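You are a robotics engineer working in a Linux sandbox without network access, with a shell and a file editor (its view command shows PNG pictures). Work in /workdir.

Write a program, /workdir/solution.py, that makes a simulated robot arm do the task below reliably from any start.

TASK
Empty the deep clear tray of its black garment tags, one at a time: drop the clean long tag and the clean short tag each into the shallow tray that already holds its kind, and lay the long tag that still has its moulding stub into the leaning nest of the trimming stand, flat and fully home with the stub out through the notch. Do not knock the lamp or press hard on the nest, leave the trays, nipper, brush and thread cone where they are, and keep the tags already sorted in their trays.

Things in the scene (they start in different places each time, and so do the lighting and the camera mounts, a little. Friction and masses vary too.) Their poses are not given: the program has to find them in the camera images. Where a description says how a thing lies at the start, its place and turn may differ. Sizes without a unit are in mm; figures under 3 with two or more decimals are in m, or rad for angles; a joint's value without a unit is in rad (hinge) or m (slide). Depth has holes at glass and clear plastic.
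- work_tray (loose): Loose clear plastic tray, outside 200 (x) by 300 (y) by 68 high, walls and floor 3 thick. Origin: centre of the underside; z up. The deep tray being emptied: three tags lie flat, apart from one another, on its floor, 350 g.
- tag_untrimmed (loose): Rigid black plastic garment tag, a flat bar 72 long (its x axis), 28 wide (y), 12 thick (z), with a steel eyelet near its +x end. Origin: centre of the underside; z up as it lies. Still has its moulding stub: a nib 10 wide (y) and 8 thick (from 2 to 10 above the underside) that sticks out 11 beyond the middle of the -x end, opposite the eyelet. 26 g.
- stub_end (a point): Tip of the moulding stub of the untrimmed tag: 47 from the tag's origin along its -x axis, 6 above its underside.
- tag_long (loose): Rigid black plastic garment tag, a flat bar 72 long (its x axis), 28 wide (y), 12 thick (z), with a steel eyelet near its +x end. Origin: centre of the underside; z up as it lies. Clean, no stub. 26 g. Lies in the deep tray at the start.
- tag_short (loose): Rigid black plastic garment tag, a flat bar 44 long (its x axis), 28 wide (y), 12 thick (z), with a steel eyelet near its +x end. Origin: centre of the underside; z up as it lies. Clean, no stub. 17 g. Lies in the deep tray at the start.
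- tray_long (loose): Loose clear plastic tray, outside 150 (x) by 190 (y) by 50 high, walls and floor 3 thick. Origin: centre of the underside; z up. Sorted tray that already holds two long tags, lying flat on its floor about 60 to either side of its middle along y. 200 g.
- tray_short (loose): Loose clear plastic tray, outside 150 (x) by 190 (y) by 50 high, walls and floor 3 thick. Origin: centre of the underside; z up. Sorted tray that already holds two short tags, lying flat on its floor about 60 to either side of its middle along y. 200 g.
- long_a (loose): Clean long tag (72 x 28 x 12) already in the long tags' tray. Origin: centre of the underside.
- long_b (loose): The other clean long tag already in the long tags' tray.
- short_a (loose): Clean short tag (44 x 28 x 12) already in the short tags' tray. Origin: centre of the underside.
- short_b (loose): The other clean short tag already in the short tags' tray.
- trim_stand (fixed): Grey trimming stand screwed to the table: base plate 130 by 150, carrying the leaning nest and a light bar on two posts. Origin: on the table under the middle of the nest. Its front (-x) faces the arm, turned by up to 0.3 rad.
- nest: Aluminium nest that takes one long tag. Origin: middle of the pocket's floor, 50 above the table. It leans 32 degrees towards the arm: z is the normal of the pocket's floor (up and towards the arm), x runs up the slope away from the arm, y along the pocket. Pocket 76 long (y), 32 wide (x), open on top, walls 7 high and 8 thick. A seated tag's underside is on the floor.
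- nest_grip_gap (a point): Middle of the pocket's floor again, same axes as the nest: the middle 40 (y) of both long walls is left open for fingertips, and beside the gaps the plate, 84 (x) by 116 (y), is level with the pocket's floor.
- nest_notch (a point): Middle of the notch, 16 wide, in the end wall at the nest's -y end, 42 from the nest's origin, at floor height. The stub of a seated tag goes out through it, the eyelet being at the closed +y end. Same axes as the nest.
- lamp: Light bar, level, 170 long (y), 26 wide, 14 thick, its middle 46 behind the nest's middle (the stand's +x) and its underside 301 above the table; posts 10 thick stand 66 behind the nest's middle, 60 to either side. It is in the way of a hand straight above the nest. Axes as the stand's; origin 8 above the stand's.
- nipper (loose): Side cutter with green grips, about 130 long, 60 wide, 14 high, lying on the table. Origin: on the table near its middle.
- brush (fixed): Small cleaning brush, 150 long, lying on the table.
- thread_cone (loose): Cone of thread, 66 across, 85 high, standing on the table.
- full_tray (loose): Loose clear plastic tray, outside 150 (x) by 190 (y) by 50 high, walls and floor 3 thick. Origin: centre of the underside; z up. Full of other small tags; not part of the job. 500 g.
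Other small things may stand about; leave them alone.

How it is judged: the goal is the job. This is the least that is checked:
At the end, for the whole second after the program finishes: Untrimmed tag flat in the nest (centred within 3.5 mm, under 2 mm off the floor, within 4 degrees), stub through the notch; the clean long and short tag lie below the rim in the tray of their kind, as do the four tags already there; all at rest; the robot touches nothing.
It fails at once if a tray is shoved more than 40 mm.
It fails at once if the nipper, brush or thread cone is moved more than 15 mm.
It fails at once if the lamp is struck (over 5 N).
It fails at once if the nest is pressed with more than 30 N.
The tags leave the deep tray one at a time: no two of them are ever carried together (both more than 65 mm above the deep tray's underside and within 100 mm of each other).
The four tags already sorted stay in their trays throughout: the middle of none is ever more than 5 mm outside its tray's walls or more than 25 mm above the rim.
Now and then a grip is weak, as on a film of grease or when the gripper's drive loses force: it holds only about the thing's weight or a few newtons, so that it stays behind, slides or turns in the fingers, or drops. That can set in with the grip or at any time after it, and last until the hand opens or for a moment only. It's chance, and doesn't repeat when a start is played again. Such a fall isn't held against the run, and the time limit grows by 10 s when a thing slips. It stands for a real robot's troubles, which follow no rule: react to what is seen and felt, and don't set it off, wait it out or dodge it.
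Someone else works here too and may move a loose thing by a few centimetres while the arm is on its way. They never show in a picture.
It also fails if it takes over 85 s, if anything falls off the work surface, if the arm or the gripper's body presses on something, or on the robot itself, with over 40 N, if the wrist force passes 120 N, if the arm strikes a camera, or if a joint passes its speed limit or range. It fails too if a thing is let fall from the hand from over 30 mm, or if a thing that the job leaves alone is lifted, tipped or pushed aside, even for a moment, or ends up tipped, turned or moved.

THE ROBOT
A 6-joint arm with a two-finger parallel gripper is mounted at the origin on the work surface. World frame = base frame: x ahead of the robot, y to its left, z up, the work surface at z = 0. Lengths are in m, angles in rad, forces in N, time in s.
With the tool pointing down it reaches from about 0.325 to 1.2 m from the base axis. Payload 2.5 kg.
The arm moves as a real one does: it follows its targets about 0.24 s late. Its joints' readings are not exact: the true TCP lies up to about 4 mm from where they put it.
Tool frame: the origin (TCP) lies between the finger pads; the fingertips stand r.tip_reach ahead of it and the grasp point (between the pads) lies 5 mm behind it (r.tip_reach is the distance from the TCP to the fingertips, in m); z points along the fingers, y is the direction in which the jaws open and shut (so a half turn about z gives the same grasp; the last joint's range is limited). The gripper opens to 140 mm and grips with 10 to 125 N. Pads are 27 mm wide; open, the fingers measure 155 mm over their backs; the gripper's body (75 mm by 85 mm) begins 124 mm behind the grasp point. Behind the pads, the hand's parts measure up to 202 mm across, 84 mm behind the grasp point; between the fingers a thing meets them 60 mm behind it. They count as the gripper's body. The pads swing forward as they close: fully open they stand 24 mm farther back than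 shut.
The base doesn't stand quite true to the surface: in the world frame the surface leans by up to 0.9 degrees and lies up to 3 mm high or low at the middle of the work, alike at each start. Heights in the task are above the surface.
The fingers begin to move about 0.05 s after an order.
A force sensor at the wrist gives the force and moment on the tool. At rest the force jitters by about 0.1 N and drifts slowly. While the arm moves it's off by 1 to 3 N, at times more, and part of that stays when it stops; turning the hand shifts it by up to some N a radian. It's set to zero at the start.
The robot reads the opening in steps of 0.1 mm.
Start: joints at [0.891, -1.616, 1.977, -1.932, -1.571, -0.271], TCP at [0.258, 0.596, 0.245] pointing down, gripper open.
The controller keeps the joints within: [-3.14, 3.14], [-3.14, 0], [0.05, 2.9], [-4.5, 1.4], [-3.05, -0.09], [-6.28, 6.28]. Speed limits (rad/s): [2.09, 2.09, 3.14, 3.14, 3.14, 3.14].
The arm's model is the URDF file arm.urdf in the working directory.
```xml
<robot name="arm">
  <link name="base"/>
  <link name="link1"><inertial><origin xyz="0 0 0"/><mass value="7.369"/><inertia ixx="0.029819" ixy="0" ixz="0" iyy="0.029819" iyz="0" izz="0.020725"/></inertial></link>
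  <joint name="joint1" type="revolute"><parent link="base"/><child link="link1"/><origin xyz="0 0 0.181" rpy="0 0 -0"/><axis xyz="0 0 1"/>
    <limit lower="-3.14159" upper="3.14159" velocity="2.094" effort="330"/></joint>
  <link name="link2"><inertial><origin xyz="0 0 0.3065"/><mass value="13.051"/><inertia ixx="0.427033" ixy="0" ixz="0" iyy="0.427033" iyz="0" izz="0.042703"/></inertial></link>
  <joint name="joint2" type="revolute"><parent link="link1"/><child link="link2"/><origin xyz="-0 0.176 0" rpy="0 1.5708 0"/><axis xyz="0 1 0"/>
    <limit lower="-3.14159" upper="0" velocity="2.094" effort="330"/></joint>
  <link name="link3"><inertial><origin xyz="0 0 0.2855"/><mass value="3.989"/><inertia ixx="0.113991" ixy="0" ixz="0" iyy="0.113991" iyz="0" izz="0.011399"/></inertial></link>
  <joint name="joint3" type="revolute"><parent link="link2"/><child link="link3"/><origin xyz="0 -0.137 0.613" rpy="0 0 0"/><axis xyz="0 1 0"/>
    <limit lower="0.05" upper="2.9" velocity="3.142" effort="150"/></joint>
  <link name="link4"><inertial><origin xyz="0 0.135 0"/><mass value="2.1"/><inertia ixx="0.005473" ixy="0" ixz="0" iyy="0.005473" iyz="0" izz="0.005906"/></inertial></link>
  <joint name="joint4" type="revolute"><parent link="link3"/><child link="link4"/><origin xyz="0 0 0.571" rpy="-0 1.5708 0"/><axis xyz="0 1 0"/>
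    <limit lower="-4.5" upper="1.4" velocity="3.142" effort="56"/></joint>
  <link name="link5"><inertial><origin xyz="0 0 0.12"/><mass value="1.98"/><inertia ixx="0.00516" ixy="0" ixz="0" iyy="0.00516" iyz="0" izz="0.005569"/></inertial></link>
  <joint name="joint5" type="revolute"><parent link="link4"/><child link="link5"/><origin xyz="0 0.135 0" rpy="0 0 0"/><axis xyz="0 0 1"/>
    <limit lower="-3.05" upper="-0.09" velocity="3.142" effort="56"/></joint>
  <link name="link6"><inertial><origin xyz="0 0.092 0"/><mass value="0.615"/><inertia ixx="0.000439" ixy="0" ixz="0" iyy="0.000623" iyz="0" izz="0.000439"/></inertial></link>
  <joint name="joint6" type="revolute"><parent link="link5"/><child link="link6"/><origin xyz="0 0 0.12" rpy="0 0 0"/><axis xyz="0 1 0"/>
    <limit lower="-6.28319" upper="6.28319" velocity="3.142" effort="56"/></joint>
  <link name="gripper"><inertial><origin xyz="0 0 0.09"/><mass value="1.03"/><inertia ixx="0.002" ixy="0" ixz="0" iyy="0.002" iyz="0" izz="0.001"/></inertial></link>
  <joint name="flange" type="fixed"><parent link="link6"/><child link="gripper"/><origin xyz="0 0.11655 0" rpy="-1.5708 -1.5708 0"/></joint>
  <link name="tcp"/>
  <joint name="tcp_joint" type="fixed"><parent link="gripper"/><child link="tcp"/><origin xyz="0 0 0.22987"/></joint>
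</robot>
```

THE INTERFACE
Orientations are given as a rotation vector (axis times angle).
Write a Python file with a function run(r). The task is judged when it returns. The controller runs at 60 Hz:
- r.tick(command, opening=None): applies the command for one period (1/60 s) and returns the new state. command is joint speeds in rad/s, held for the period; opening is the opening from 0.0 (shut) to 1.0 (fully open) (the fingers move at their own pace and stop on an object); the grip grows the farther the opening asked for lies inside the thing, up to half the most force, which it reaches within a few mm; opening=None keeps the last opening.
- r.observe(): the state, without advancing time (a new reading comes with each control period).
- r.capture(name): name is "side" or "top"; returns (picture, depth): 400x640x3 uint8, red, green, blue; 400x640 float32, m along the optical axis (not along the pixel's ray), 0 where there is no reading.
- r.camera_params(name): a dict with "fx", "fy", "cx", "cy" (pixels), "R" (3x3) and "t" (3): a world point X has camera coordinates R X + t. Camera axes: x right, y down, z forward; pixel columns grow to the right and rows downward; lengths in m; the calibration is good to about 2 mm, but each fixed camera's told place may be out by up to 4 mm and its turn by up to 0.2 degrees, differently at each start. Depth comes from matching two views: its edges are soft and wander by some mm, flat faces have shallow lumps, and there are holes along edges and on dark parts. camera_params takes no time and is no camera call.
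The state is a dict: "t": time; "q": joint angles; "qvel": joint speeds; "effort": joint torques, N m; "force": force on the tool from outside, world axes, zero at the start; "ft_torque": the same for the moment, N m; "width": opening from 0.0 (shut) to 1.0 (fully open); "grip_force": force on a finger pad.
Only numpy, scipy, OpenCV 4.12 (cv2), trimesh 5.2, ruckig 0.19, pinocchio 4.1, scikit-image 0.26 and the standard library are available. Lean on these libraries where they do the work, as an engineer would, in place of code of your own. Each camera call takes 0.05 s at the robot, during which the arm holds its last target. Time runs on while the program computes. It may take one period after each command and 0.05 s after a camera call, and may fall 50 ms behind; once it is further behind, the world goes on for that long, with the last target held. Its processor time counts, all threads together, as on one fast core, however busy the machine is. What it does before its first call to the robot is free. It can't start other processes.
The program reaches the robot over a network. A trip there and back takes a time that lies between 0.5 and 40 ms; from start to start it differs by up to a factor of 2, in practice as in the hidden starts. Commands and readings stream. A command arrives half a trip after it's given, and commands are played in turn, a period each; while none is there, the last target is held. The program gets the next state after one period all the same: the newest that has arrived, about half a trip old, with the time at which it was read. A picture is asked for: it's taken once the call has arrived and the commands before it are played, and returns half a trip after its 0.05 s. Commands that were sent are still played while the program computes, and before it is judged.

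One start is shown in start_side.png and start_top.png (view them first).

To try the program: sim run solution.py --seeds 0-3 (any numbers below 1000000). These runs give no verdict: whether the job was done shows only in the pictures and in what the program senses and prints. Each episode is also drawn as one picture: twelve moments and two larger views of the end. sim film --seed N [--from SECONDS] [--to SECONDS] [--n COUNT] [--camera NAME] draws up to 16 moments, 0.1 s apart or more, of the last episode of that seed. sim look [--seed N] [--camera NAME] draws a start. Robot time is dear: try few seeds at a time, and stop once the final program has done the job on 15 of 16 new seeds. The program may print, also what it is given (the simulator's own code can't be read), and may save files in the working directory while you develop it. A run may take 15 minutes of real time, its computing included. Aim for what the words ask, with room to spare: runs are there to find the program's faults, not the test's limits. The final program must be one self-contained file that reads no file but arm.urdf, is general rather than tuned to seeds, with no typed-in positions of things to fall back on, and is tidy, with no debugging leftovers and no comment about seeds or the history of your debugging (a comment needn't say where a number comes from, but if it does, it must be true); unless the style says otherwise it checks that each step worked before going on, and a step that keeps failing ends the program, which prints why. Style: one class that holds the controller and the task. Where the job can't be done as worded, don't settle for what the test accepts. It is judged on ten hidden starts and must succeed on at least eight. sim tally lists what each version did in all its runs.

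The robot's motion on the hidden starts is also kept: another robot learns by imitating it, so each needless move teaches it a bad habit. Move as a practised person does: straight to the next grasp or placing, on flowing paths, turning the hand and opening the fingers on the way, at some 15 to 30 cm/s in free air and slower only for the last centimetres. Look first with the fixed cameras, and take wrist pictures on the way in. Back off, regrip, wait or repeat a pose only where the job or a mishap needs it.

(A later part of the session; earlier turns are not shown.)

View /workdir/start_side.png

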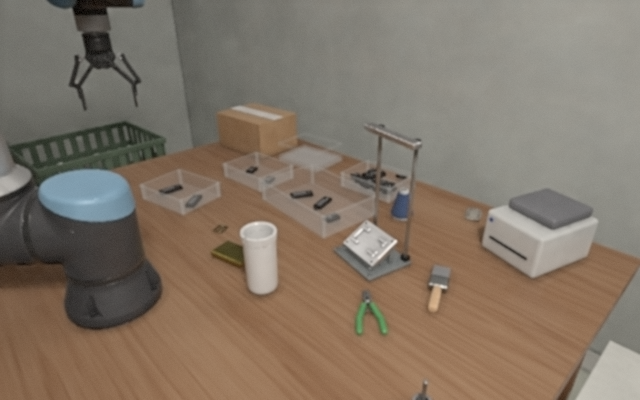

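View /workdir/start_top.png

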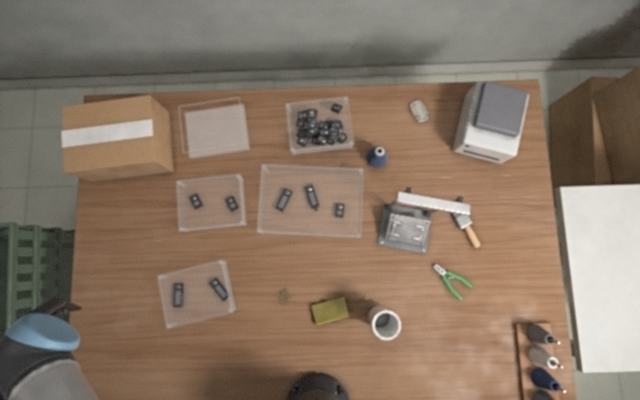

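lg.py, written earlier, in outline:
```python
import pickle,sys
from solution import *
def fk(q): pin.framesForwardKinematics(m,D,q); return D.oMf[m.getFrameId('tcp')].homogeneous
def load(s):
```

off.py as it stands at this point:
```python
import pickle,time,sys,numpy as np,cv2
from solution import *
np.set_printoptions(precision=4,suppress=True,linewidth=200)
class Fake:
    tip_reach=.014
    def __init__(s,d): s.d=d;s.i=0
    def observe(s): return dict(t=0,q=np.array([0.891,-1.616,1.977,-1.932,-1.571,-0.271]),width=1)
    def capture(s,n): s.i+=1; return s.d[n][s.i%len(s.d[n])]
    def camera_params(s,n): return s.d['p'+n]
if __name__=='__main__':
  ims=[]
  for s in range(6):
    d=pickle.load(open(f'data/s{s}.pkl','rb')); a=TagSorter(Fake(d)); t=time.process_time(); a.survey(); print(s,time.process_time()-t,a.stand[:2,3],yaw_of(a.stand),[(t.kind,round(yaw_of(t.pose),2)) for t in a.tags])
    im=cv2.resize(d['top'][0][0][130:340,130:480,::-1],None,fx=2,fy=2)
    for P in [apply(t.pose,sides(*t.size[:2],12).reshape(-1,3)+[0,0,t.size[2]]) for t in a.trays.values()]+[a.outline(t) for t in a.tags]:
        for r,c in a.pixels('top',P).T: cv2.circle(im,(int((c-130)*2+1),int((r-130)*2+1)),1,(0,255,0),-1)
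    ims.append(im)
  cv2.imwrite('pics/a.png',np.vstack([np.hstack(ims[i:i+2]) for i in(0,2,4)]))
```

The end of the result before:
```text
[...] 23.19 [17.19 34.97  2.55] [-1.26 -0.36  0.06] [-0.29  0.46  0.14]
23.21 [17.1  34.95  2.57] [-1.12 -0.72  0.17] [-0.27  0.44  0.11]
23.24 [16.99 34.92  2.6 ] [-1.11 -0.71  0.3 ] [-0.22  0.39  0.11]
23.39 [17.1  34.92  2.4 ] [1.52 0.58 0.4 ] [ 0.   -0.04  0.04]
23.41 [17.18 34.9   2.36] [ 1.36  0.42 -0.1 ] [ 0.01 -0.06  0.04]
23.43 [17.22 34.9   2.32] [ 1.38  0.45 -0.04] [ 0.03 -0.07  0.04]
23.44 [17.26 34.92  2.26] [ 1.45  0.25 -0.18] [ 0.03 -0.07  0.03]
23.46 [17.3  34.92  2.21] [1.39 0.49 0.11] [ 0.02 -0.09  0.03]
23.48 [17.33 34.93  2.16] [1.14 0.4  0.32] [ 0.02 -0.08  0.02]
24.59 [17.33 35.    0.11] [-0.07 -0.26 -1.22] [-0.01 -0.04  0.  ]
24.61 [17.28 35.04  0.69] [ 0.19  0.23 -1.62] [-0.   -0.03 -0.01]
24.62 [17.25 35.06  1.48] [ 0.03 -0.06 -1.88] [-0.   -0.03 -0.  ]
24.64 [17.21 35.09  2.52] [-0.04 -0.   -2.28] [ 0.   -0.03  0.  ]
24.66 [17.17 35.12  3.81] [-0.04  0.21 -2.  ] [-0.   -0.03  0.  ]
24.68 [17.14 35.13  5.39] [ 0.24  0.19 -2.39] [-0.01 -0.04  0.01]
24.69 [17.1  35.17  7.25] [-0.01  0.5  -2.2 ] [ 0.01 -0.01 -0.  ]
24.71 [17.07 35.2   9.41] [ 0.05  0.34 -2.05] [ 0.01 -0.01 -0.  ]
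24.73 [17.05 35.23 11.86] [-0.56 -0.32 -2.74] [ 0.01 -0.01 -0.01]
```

```bash
cd /workdir; cat > v9.py <<'E'
from lg import *
from off import Fake
np.set_printoptions(precision=3,suppress=True,linewidth=220)
ims=[]
for s in (1,2,4,5):
    d=load(s);L=d['log'];P=d['pics']
    a=TagSorter(Fake(dict(top=[p[3] for p in P[:3]],side=[P[3][3]],ptop=d['ptop'],pside=d['pside'])));a.survey()
    row=[];row2=[]
    for n,t,q,(im,z) in P[4:-4]:
        if n=='top':
            I=a.islands(z); print(s,t,[(k.kind[:2],round(min(np.linalg.norm(k.pose[:2,3]-o.pose[:2,3]) for o in a.tags)*1e3,1)) for k in I]); row.append(im[130:340,110:430])
        else: row2.append(im[130:280,110:430])
    ims+=[np.hstack(row[:5]),np.hstack(row2[:5])]
    W=np.array([np.r_[l['force'],l['ft_torque']] for l in L]);v=np.linalg.norm(np.gradient([l['T'][:3,3] for l in L],axis=0),axis=1)*60
    out=[]
    for i in range(12,len(L)):
        if v[i-8:i+1].max()<.03 and v[i]>.003:
            h=W[i-9:i+1]; c=np.polyfit(np.arange(8),h[:8],1); e=h[-1]-(c[0]*9+c[1]); m=h[-1]-h[:7].mean(0)
            out.append((L[i]['t'],np.linalg.norm(e[3:]),np.linalg.norm(m[3:]),np.linalg.norm(m[:3])))
    out=np.array(out);print(np.percentile(out[:,1:],[25,50,75],axis=0).T)
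    k=out[:,1]>.05; st=k&~np.r_[False,k[:-1]]; print([tuple(o.round(2).tolist()) for o in out[st]])
cv2.imwrite('pics/a.png',np.vstack(ims)[...,::-1])
E
python3 v9.py
```

View /workdir/pics/a.png

```text
1 2.1083 [('lo', np.float64(0.0)), ('lo', np.float64(0.0)), ('lo', np.float64(0.0)), ('un', np.float64(0.0)), ('sh', np.float64(0.0))]
1 6.4 [('lo', np.float64(0.0)), ('lo', np.float64(0.0)), ('lo', np.float64(0.4)), ('un', np.float64(0.5)), ('sh', np.float64(0.0))]
1 10.0917 [('lo', np.float64(0.0)), ('lo', np.float64(0.0)), ('lo', np.float64(0.3)), ('un', np.float64(0.5)), ('sh', np.float64(56.9)), ('sh', np.float64(0.0)), ('sh', np.float64(0.0))]
1 13.7167 [('lo', np.float64(0.0)), ('sh', np.float64(56.9)), ('sh', np.float64(0.2)), ('sh', np.float64(0.0))]
1 16.7083 [('un', np.float64(0.7)), ('sh', np.float64(56.9)), ('sh', np.float64(0.0))]
[[0.007 0.01  0.017]
 [0.006 0.009 0.016]
 [0.243 0.345 0.482]]
[(5.15, 1.49, 1.48, 13.92), (12.12, 1.53, 1.55, 13.97), (18.76, 1.49, 1.51, 13.62), (21.78, 0.07, 0.07, 0.37), (21.88, 0.19, 0.07, 0.67), (22.21, 0.07, 0.02, 0.23), (24.28, 0.05, 0.01, 0.28), (24.34, 0.06, 0.03, 0.46), (24.59, 0.06, 0.02, 0.24), (26.42, 0.05, 0.05, 0.35), (26.62, 0.05, 0.28, 0.74), (26.92, 0.05, 0.1, 0.56), (27.06, 0.05, 0.1, 1.02), (27.14, 0.05, 0.04, 0.38), (28.26, 0.08, 0.03, 0.7)]
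2 1.8583 [('lo', np.float64(0.0)), ('lo', np.float64(0.0)), ('lo', np.float64(0.1)), ('un', np.float64(0.0)), ('sh', np.float64(0.0))]
2 5.8833 [('lo', np.float64(0.0)), ('lo', np.float64(0.0)), ('lo', np.float64(0.3)), ('sh', np.float64(0.0))]
2 8.8083 [('lo', np.float64(0.0)), ('lo', np.float64(0.0)), ('lo', np.float64(0.3)), ('un', np.float64(0.8))]
2 11.8333 [('lo', np.float64(0.0)), ('sh', np.float64(0.0)), ('sh', np.float64(60.4)), ('sh', np.float64(0.0))]
2 14.225 [('sh', np.float64(0.0)), ('sh', np.float64(60.4)), ('sh', np.float64(0.0))]
[[0.007 0.011 0.031]
 [0.006 0.009 0.028]
 [0.259 0.382 0.628]]
[(5.03, 1.65, 1.65, 13.78), (10.85, 1.73, 1.73, 14.16), (16.27, 1.62, 1.61, 14.8), (19.87, 0.06, 0.06, 0.67), (20.03, 0.14, 0.16, 0.95), (20.3, 0.07, 0.02, 0.09), (21.4, 0.44, 0.44, 1.28), (21.8, 0.06, 0.01, 0.42), (21.97, 0.1, 0.1, 0.72), (22.13, 0.28, 0.32, 1.27), (22.27, 0.07, 0.27, 0.65), (22.8, 0.06, 0.1, 0.65), (22.87, 0.06, 0.06, 0.58), (23.42, 0.09, 0.09, 1.23)]
4 1.5917 [('lo', np.float64(0.2)), ('lo', np.float64(0.0)), ('un', np.float64(0.0)), ('lo', np.float64(0.0)), ('sh', np.float64(0.0))]
4 5.5667 [('un', np.float64(0.2)), ('sh', np.float64(0.3))]
4 8.4167 [('un', np.float64(0.2)), ('sh', np.float64(0.2))]
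4 11.425 [('lo', np.float64(55.9)), ('lo', np.float64(0.0)), ('lo', np.float64(0.0)), ('un', np.float64(0.2)), ('sh', np.float64(0.0))]
4 14.4333 [('lo', np.float64(55.8)), ('lo', np.float64(0.0)), ('lo', np.float64(0.0)), ('un', np.float64(0.3))]
[[0.007 0.011 0.024]
 [0.006 0.01  0.022]
 [0.248 0.362 0.547]]
[(4.76, 1.83, 1.84, 15.22), (7.13, 0.05, 0.05, 0.26), (10.48, 1.61, 1.61, 13.57), (16.48, 1.49, 1.47, 14.28), (19.74, 0.09, 0.09, 0.64), (20.09, 0.05, 0.05, 0.72), (20.16, 0.07, 0.02, 0.48), (21.01, 0.59, 0.6, 1.3), (21.42, 0.06, 0.02, 0.38), (22.39, 0.05, 0.05, 0.33), (22.69, 0.07, 0.31, 0.56), (23.11, 0.05, 0.1, 0.2), (23.24, 0.05, 0.09, 1.04), (23.31, 0.05, 0.07, 0.46)]
5 1.55 [('sh', np.float64(0.1)), ('sh', np.float64(0.0)), ('un', np.float64(0.1)), ('sh', np.float64(0.2)), ('lo', np.float64(0.0))]
5 5.6417 [('sh', np.float64(0.5)), ('un', np.float64(0.1))]
5 8.7167 [('sh', np.float64(0.5)), ('sh', np.float64(0.0)), ('un', np.float64(0.1)), ('sh', np.float64(0.0))]
5 11.975 [('sh', np.float64(0.0)), ('lo', np.float64(0.0)), ('lo', np.float64(52.5)), ('lo', np.float64(0.0))]
5 14.5833 [('un', np.float64(0.1)), ('lo', np.float64(0.1))]
[[0.008 0.012 0.026]
 [0.008 0.012 0.023]
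 [0.248 0.378 0.539]]
[(4.39, 0.72, 0.72, 10.9), (10.78, 1.08, 1.08, 11.48), (16.62, 1.69, 1.69, 13.92), (20.29, 0.05, 0.06, 0.5), (20.46, 0.13, 0.12, 1.39), (20.72, 0.06, 0.02, 0.46), (21.44, 0.16, 0.14, 0.78), (21.84, 0.05, 0.02, 0.27), (22.54, 0.14, 0.15, 0.5), (22.71, 0.3, 0.37, 1.46), (22.84, 0.06, 0.24, 0.65), (22.98, 0.05, 0.14, 0.47), (23.34, 0.06, 0.08, 1.05), (23.44, 0.07, 0.06, 0.78)]
```

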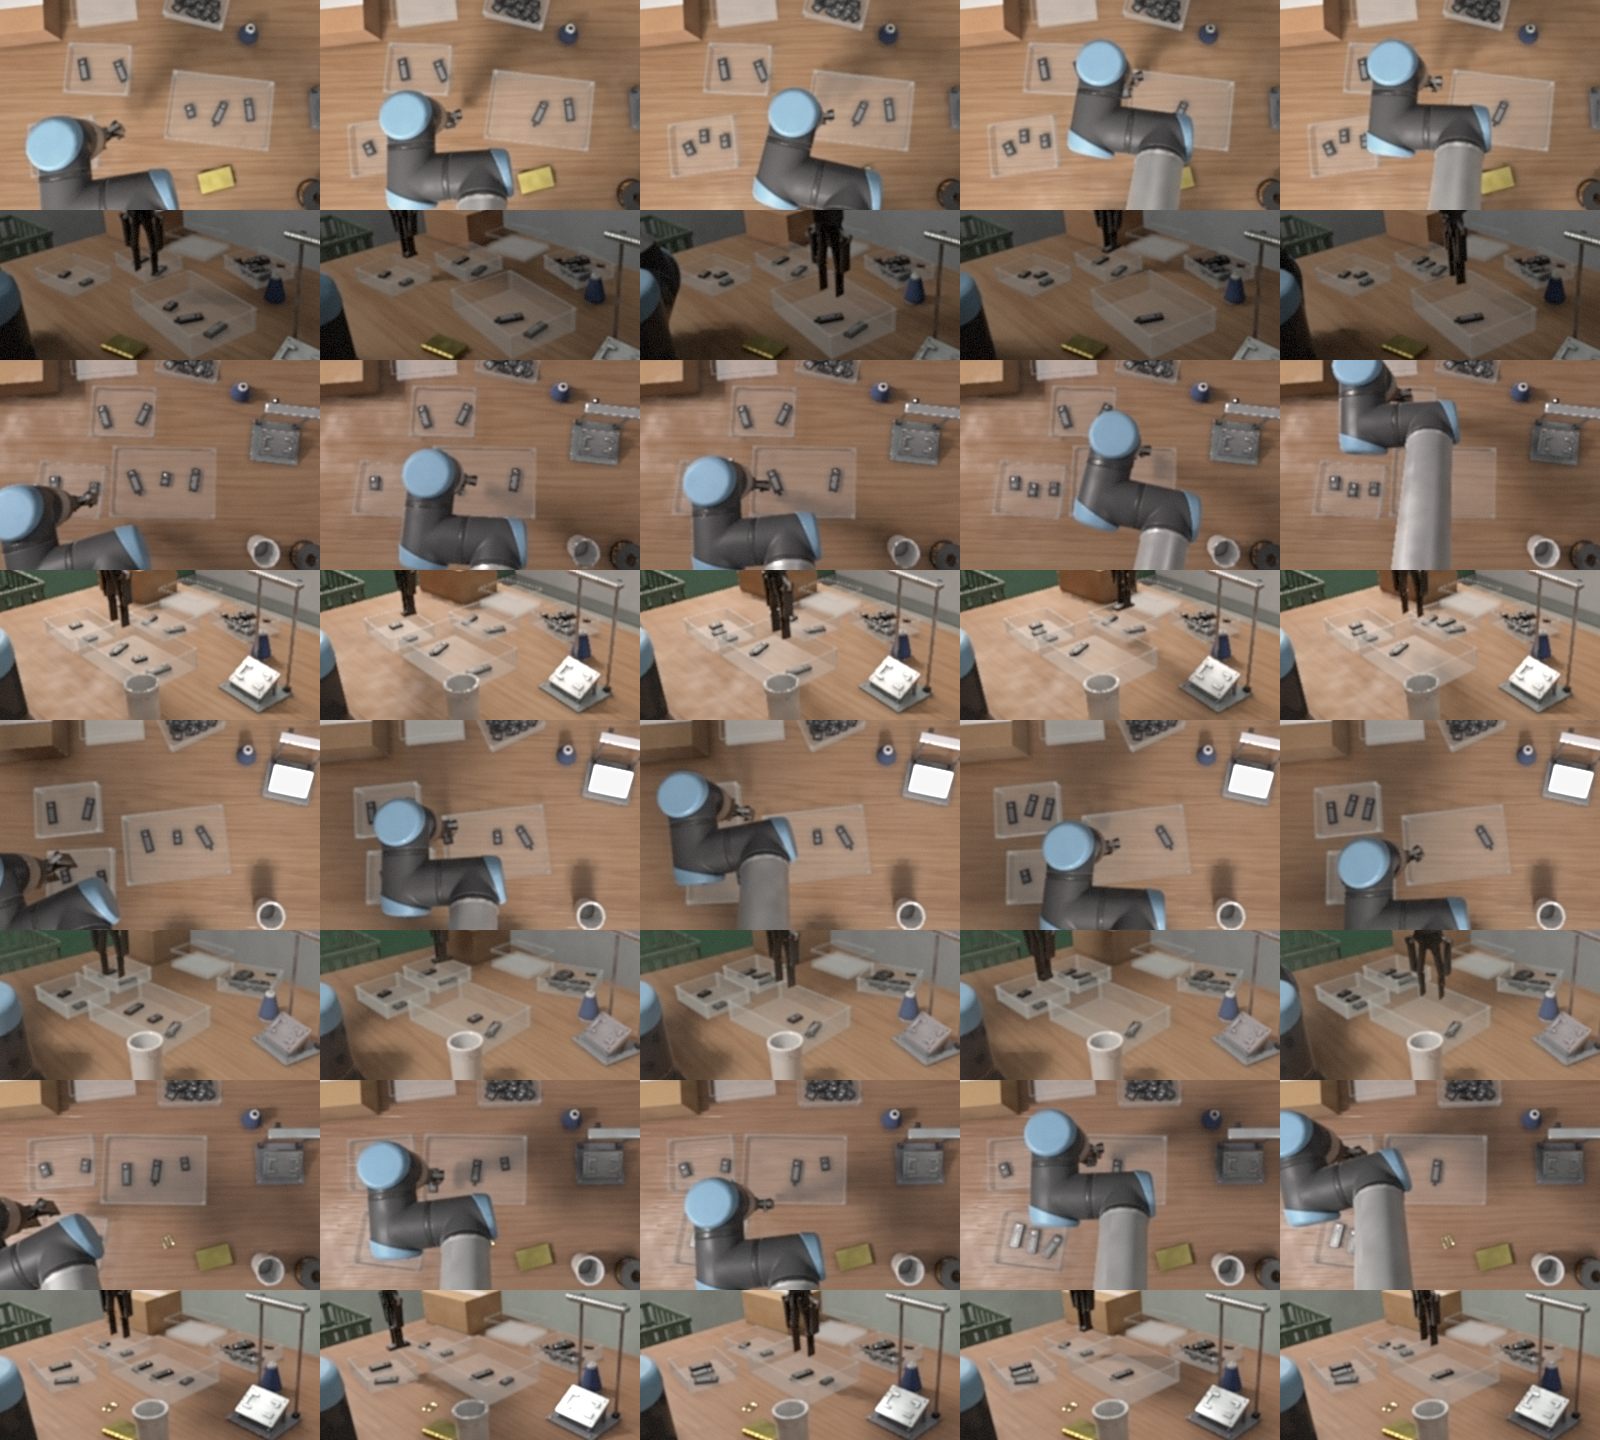

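```bash
cd /workdir; cat > v10.py <<'E'
from lg import *
from off import Fake
np.set_printoptions(precision=2,suppress=True,linewidth=220)
ims=[]
for s in (1,2,4,5):
    d=load(s);P=d['pics']
    a=TagSorter(Fake(dict(top=[p[3] for p in P[:3]],side=[P[3][3]],ptop=d['ptop'],pside=d['pside'])));a.survey()
    top=a.cameras['top']
    def H(zs):
        h=[np.where(z>0,local(a.nest,top.origin+top.rays*z[...,None])[...,2],np.nan) for z in zs];return np.nanmean(h,0)*1e3
    h0=H([p[3][1] for p in P[:3]]);h1=H([P[-4][3][1],P[-2][3][1]])
    g=np.stack(np.meshgrid(np.arange(50,-51,-1)/1e3,np.arange(70,-71,-1)/1e3,[.012],indexing='ij'),-1)[:,:,0]
    px=a.pixels('top',apply(a.nest,g));row=[]
    for h in(h0,h1,h1-h0):
        r=ndimage.map_coordinates(np.nan_to_num(h),px,order=1)
        c=cv2.resize(cv2.applyColorMap(np.clip((r+5)/30*255,0,255).astype(np.uint8),cv2.COLORMAP_TURBO),None,fx=3,fy=3);cv2.rectangle(c,(34*3,36*3),(106*3,64*3),(255,255,255));row.append(c)
        print(s,[r[44:57,k:k+14].mean().round(1).item() for k in(42,56,70,84)],r[20:30,45:95].mean().round(1))
    row.append(cv2.resize(cv2.remap(P[-2][3][0][...,::-1],px[1].astype('f'),px[0].astype('f'),cv2.INTER_CUBIC),None,fx=3,fy=3));cv2.rectangle(row[-1],(34*3,36*3),(106*3,64*3),(0,255,0))
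    ims.append(np.hstack(row))
    f=lambda im:(lambda g:cv2.GaussianBlur(g,(0,0),.7)-cv2.GaussianBlur(g,(0,0),4))(np.log(im[...,0].astype('f')+8))
    ref=f(a.side_picture)
    for n,t,q,(im,z) in P[4:-4]:
        if n=='side':
            cur=f(im);o=[]
            for k in a.tags:
                p=a.pixels('side',np.vstack([a.outline(k),a.outline(k)-[0,0,.012]]));r0,c0=p.min(1).astype(int)-1;r1,c1=p.max(1).astype(int)+3
                m=cv2.matchTemplate(cur[r0-8:r1+8,c0-8:c1+8],ref[r0:r1,c0:c1],cv2.TM_CCOEFF_NORMED);o.append('%s %.2f/%.2f'%(k.kind[0],m[8,8],m.max()))
            print('  ',round(t),*o)
cv2.imwrite('pics/a.png',np.vstack(ims))
E
python3 v10.py 2>/dev/null
```

View /workdir/pics/a.png

```text
1 [0.0, -1.6, -2.2, -1.5] 0.9
1 [15.5, 13.4, 8.4, 1.3] 1.4
1 [15.4, 15.0, 10.5, 2.7] 0.5
   3 u 1.00/1.00 l 1.00/1.00 s 1.00/1.00 l 0.35/0.38 l 0.40/0.40 s 1.00/1.00 s 1.00/1.00
   7 u 0.99/0.99 l 0.99/0.99 s 0.28/0.45 l 0.96/0.96 l 0.97/0.97 s 1.00/1.00 s 1.00/1.00
   11 u 0.98/0.98 l 0.99/0.99 s 0.27/0.40 l 0.95/0.95 l 0.97/0.97 s 0.64/0.75 s 1.00/1.00
   14 u 0.98/0.98 l 0.64/0.64 s 0.27/0.33 l 0.93/0.93 l 0.98/0.98 s 0.64/0.74 s 0.99/0.99
   17 u 0.98/0.98 l 0.64/0.64 s 0.29/0.36 l 0.88/0.88 l 0.57/0.65 s 0.64/0.75 s 0.99/0.99
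   21 u 0.12/0.44 l 0.24/0.26 s 0.13/0.23 l 0.87/0.87 l 0.68/0.72 s 0.31/0.38 s -0.01/0.22
2 [0.0, -0.2, -0.2, 0.1] 0.3
2 [12.4, 12.4, 12.4, 12.6] 0.2
2 [12.4, 12.6, 12.6, 12.5] -0.1
   2 u 0.99/0.99 l 0.95/0.95 s 1.00/1.00 l 0.99/0.99 l 1.00/1.00 s 1.00/1.00 s 0.99/0.99
   6 u 0.99/0.99 l 0.98/0.98 s 0.36/0.36 l 0.99/0.99 l 1.00/1.00 s 0.98/0.98 s 0.99/0.99
   9 u 0.99/0.99 l 0.95/0.95 s 0.34/0.35 l 0.99/0.99 l 0.36/0.36 s 0.90/0.90 s 0.81/0.81
   12 u 0.99/0.99 l 0.43/0.44 s 0.27/0.28 l 0.99/0.99 l 0.98/0.98 s 0.90/0.90 s 0.80/0.80
   15 u 0.99/0.99 l 0.44/0.45 s 0.19/0.34 l 0.75/0.78 l 0.73/0.73 s 0.90/0.90 s 0.81/0.81
   18 u 0.14/0.30 l 0.45/0.46 s 0.26/0.38 l 0.76/0.79 l 0.87/0.87 s 0.90/0.90 s 0.80/0.80
4 [-0.7, -1.8, -3.3, -2.3] -0.1
4 [10.0, 9.5, 24.7, 17.6] 0.6
4 [10.7, 11.4, 27.1, 18.9] 0.7
   2 u 1.00/1.00 l 1.00/1.00 s 1.00/1.00 l 0.73/0.75 l 0.51/0.63 s 1.00/1.00 s 1.00/1.00
   6 u 1.00/1.00 l 0.23/0.32 s 0.99/0.99 l 0.99/0.99 l 0.98/0.98 s 1.00/1.00 s 1.00/1.00
   9 u 1.00/1.00 l 0.28/0.33 s 0.99/0.99 l 0.24/0.46 l 0.75/0.77 s 1.00/1.00 s 1.00/1.00
   12 u 0.98/0.98 l 0.16/0.29 s 0.09/0.34 l 0.44/0.49 l 0.73/0.73 s 1.00/1.00 s 1.00/1.00
   15 u 0.98/0.98 l 0.23/0.33 s 0.01/0.36 l 0.21/0.41 l 0.76/0.77 s 0.80/0.82 s 0.68/0.76
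   18 u 0.36/0.39 l 0.13/0.28 s -0.02/0.34 l 0.46/0.49 l 0.77/0.77 s 0.82/0.82 s 0.68/0.73
5 [-0.6, -1.2, -1.2, -1.1] 1.3
5 [10.6, 9.8, 9.9, 10.6] 0.8
5 [11.3, 11.0, 11.1, 11.6] -0.4
   2 u 0.97/0.97 l 0.97/0.97 s 0.98/0.98 l 0.98/0.98 l 0.92/0.95 s 1.00/1.00 s 1.00/1.00
   6 u 0.91/0.91 l 0.36/0.36 s 1.00/1.00 l 0.98/0.98 l 0.92/0.95 s 1.00/1.00 s 1.00/1.00
   9 u 0.91/0.91 l 0.35/0.38 s 0.96/0.96 l 0.90/0.90 l 0.66/0.77 s 1.00/1.00 s 1.00/1.00
   13 u 0.91/0.91 l 0.19/0.33 s 0.52/0.53 l 0.90/0.90 l 0.63/0.75 s 1.00/1.00 s 1.00/1.00
   15 u 0.90/0.90 l 0.34/0.34 s 0.23/0.55 l 0.91/0.91 l 0.64/0.76 s 0.81/0.84 s 0.97/0.97
   18 u 0.08/0.27 l 0.21/0.23 s 0.32/0.41 l 0.64/0.64 l 0.67/0.79 s 0.81/0.84 s 0.97/0.97
```

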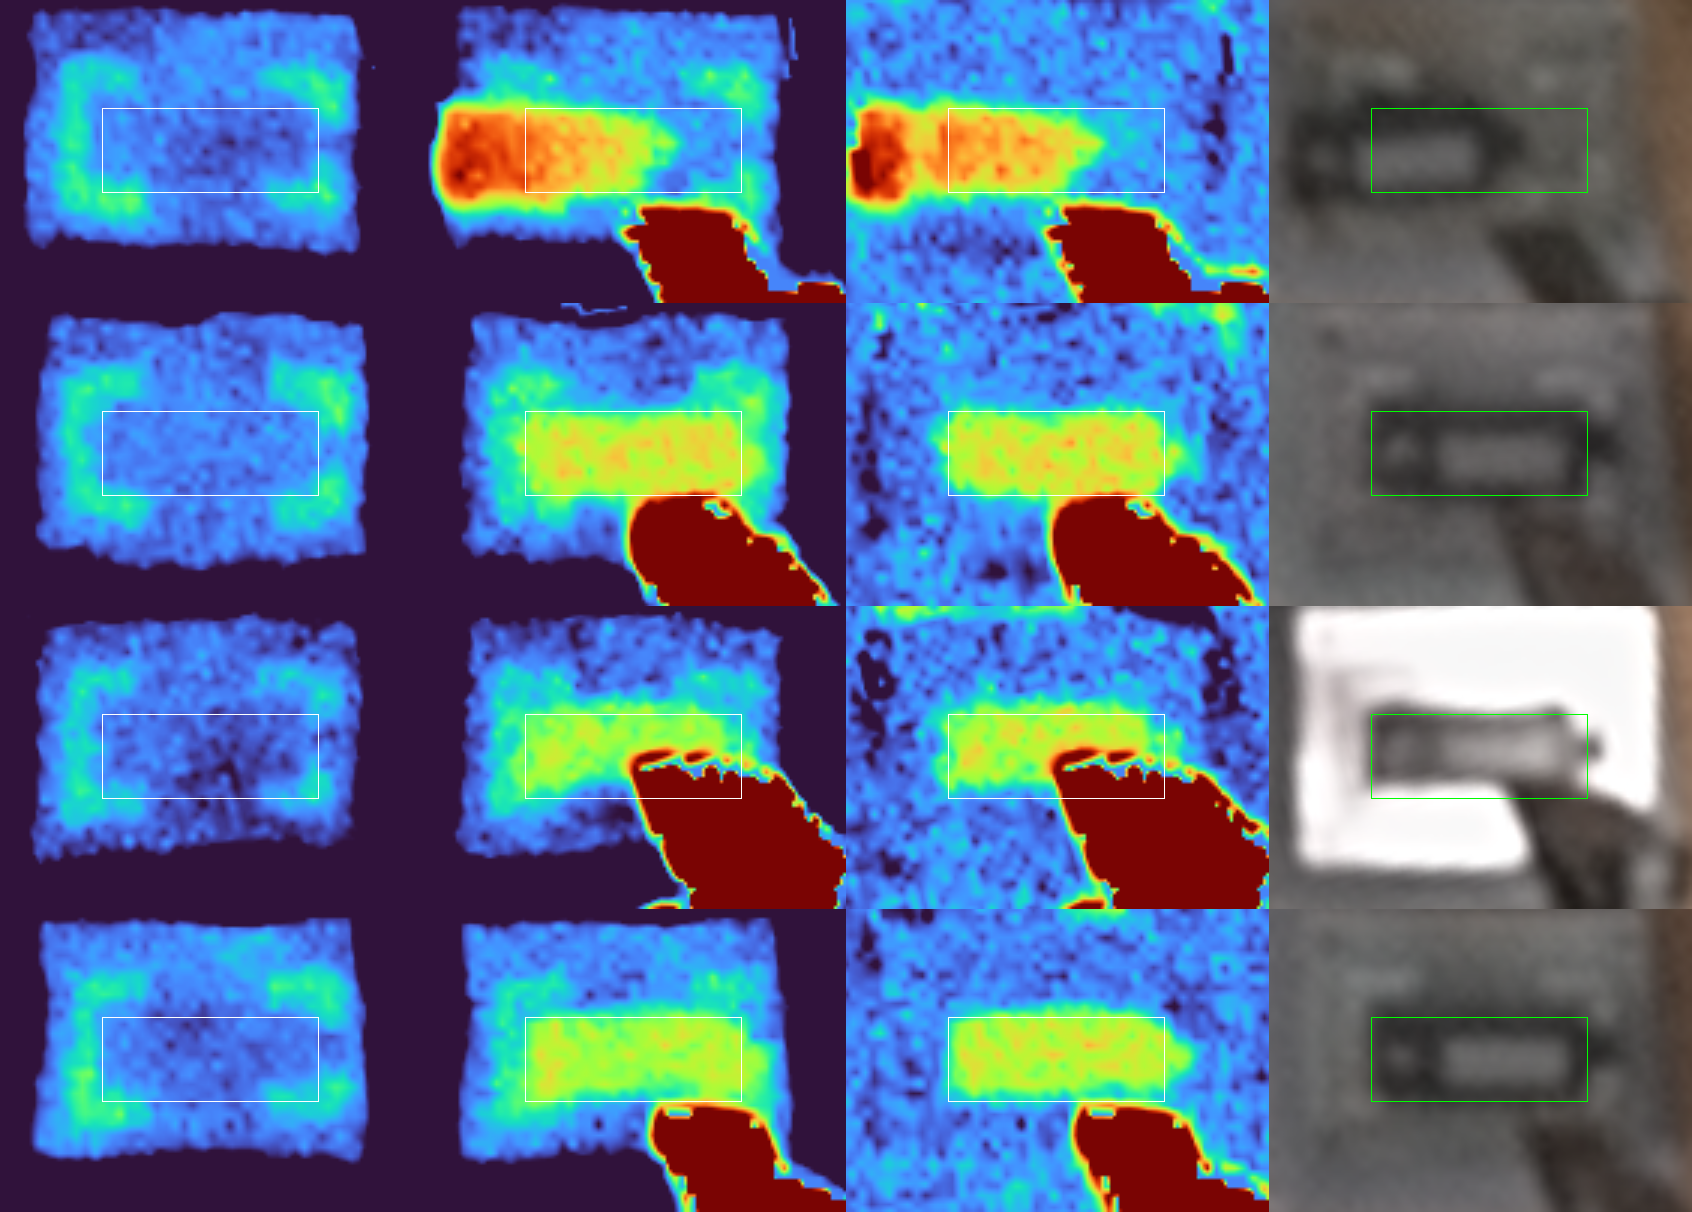

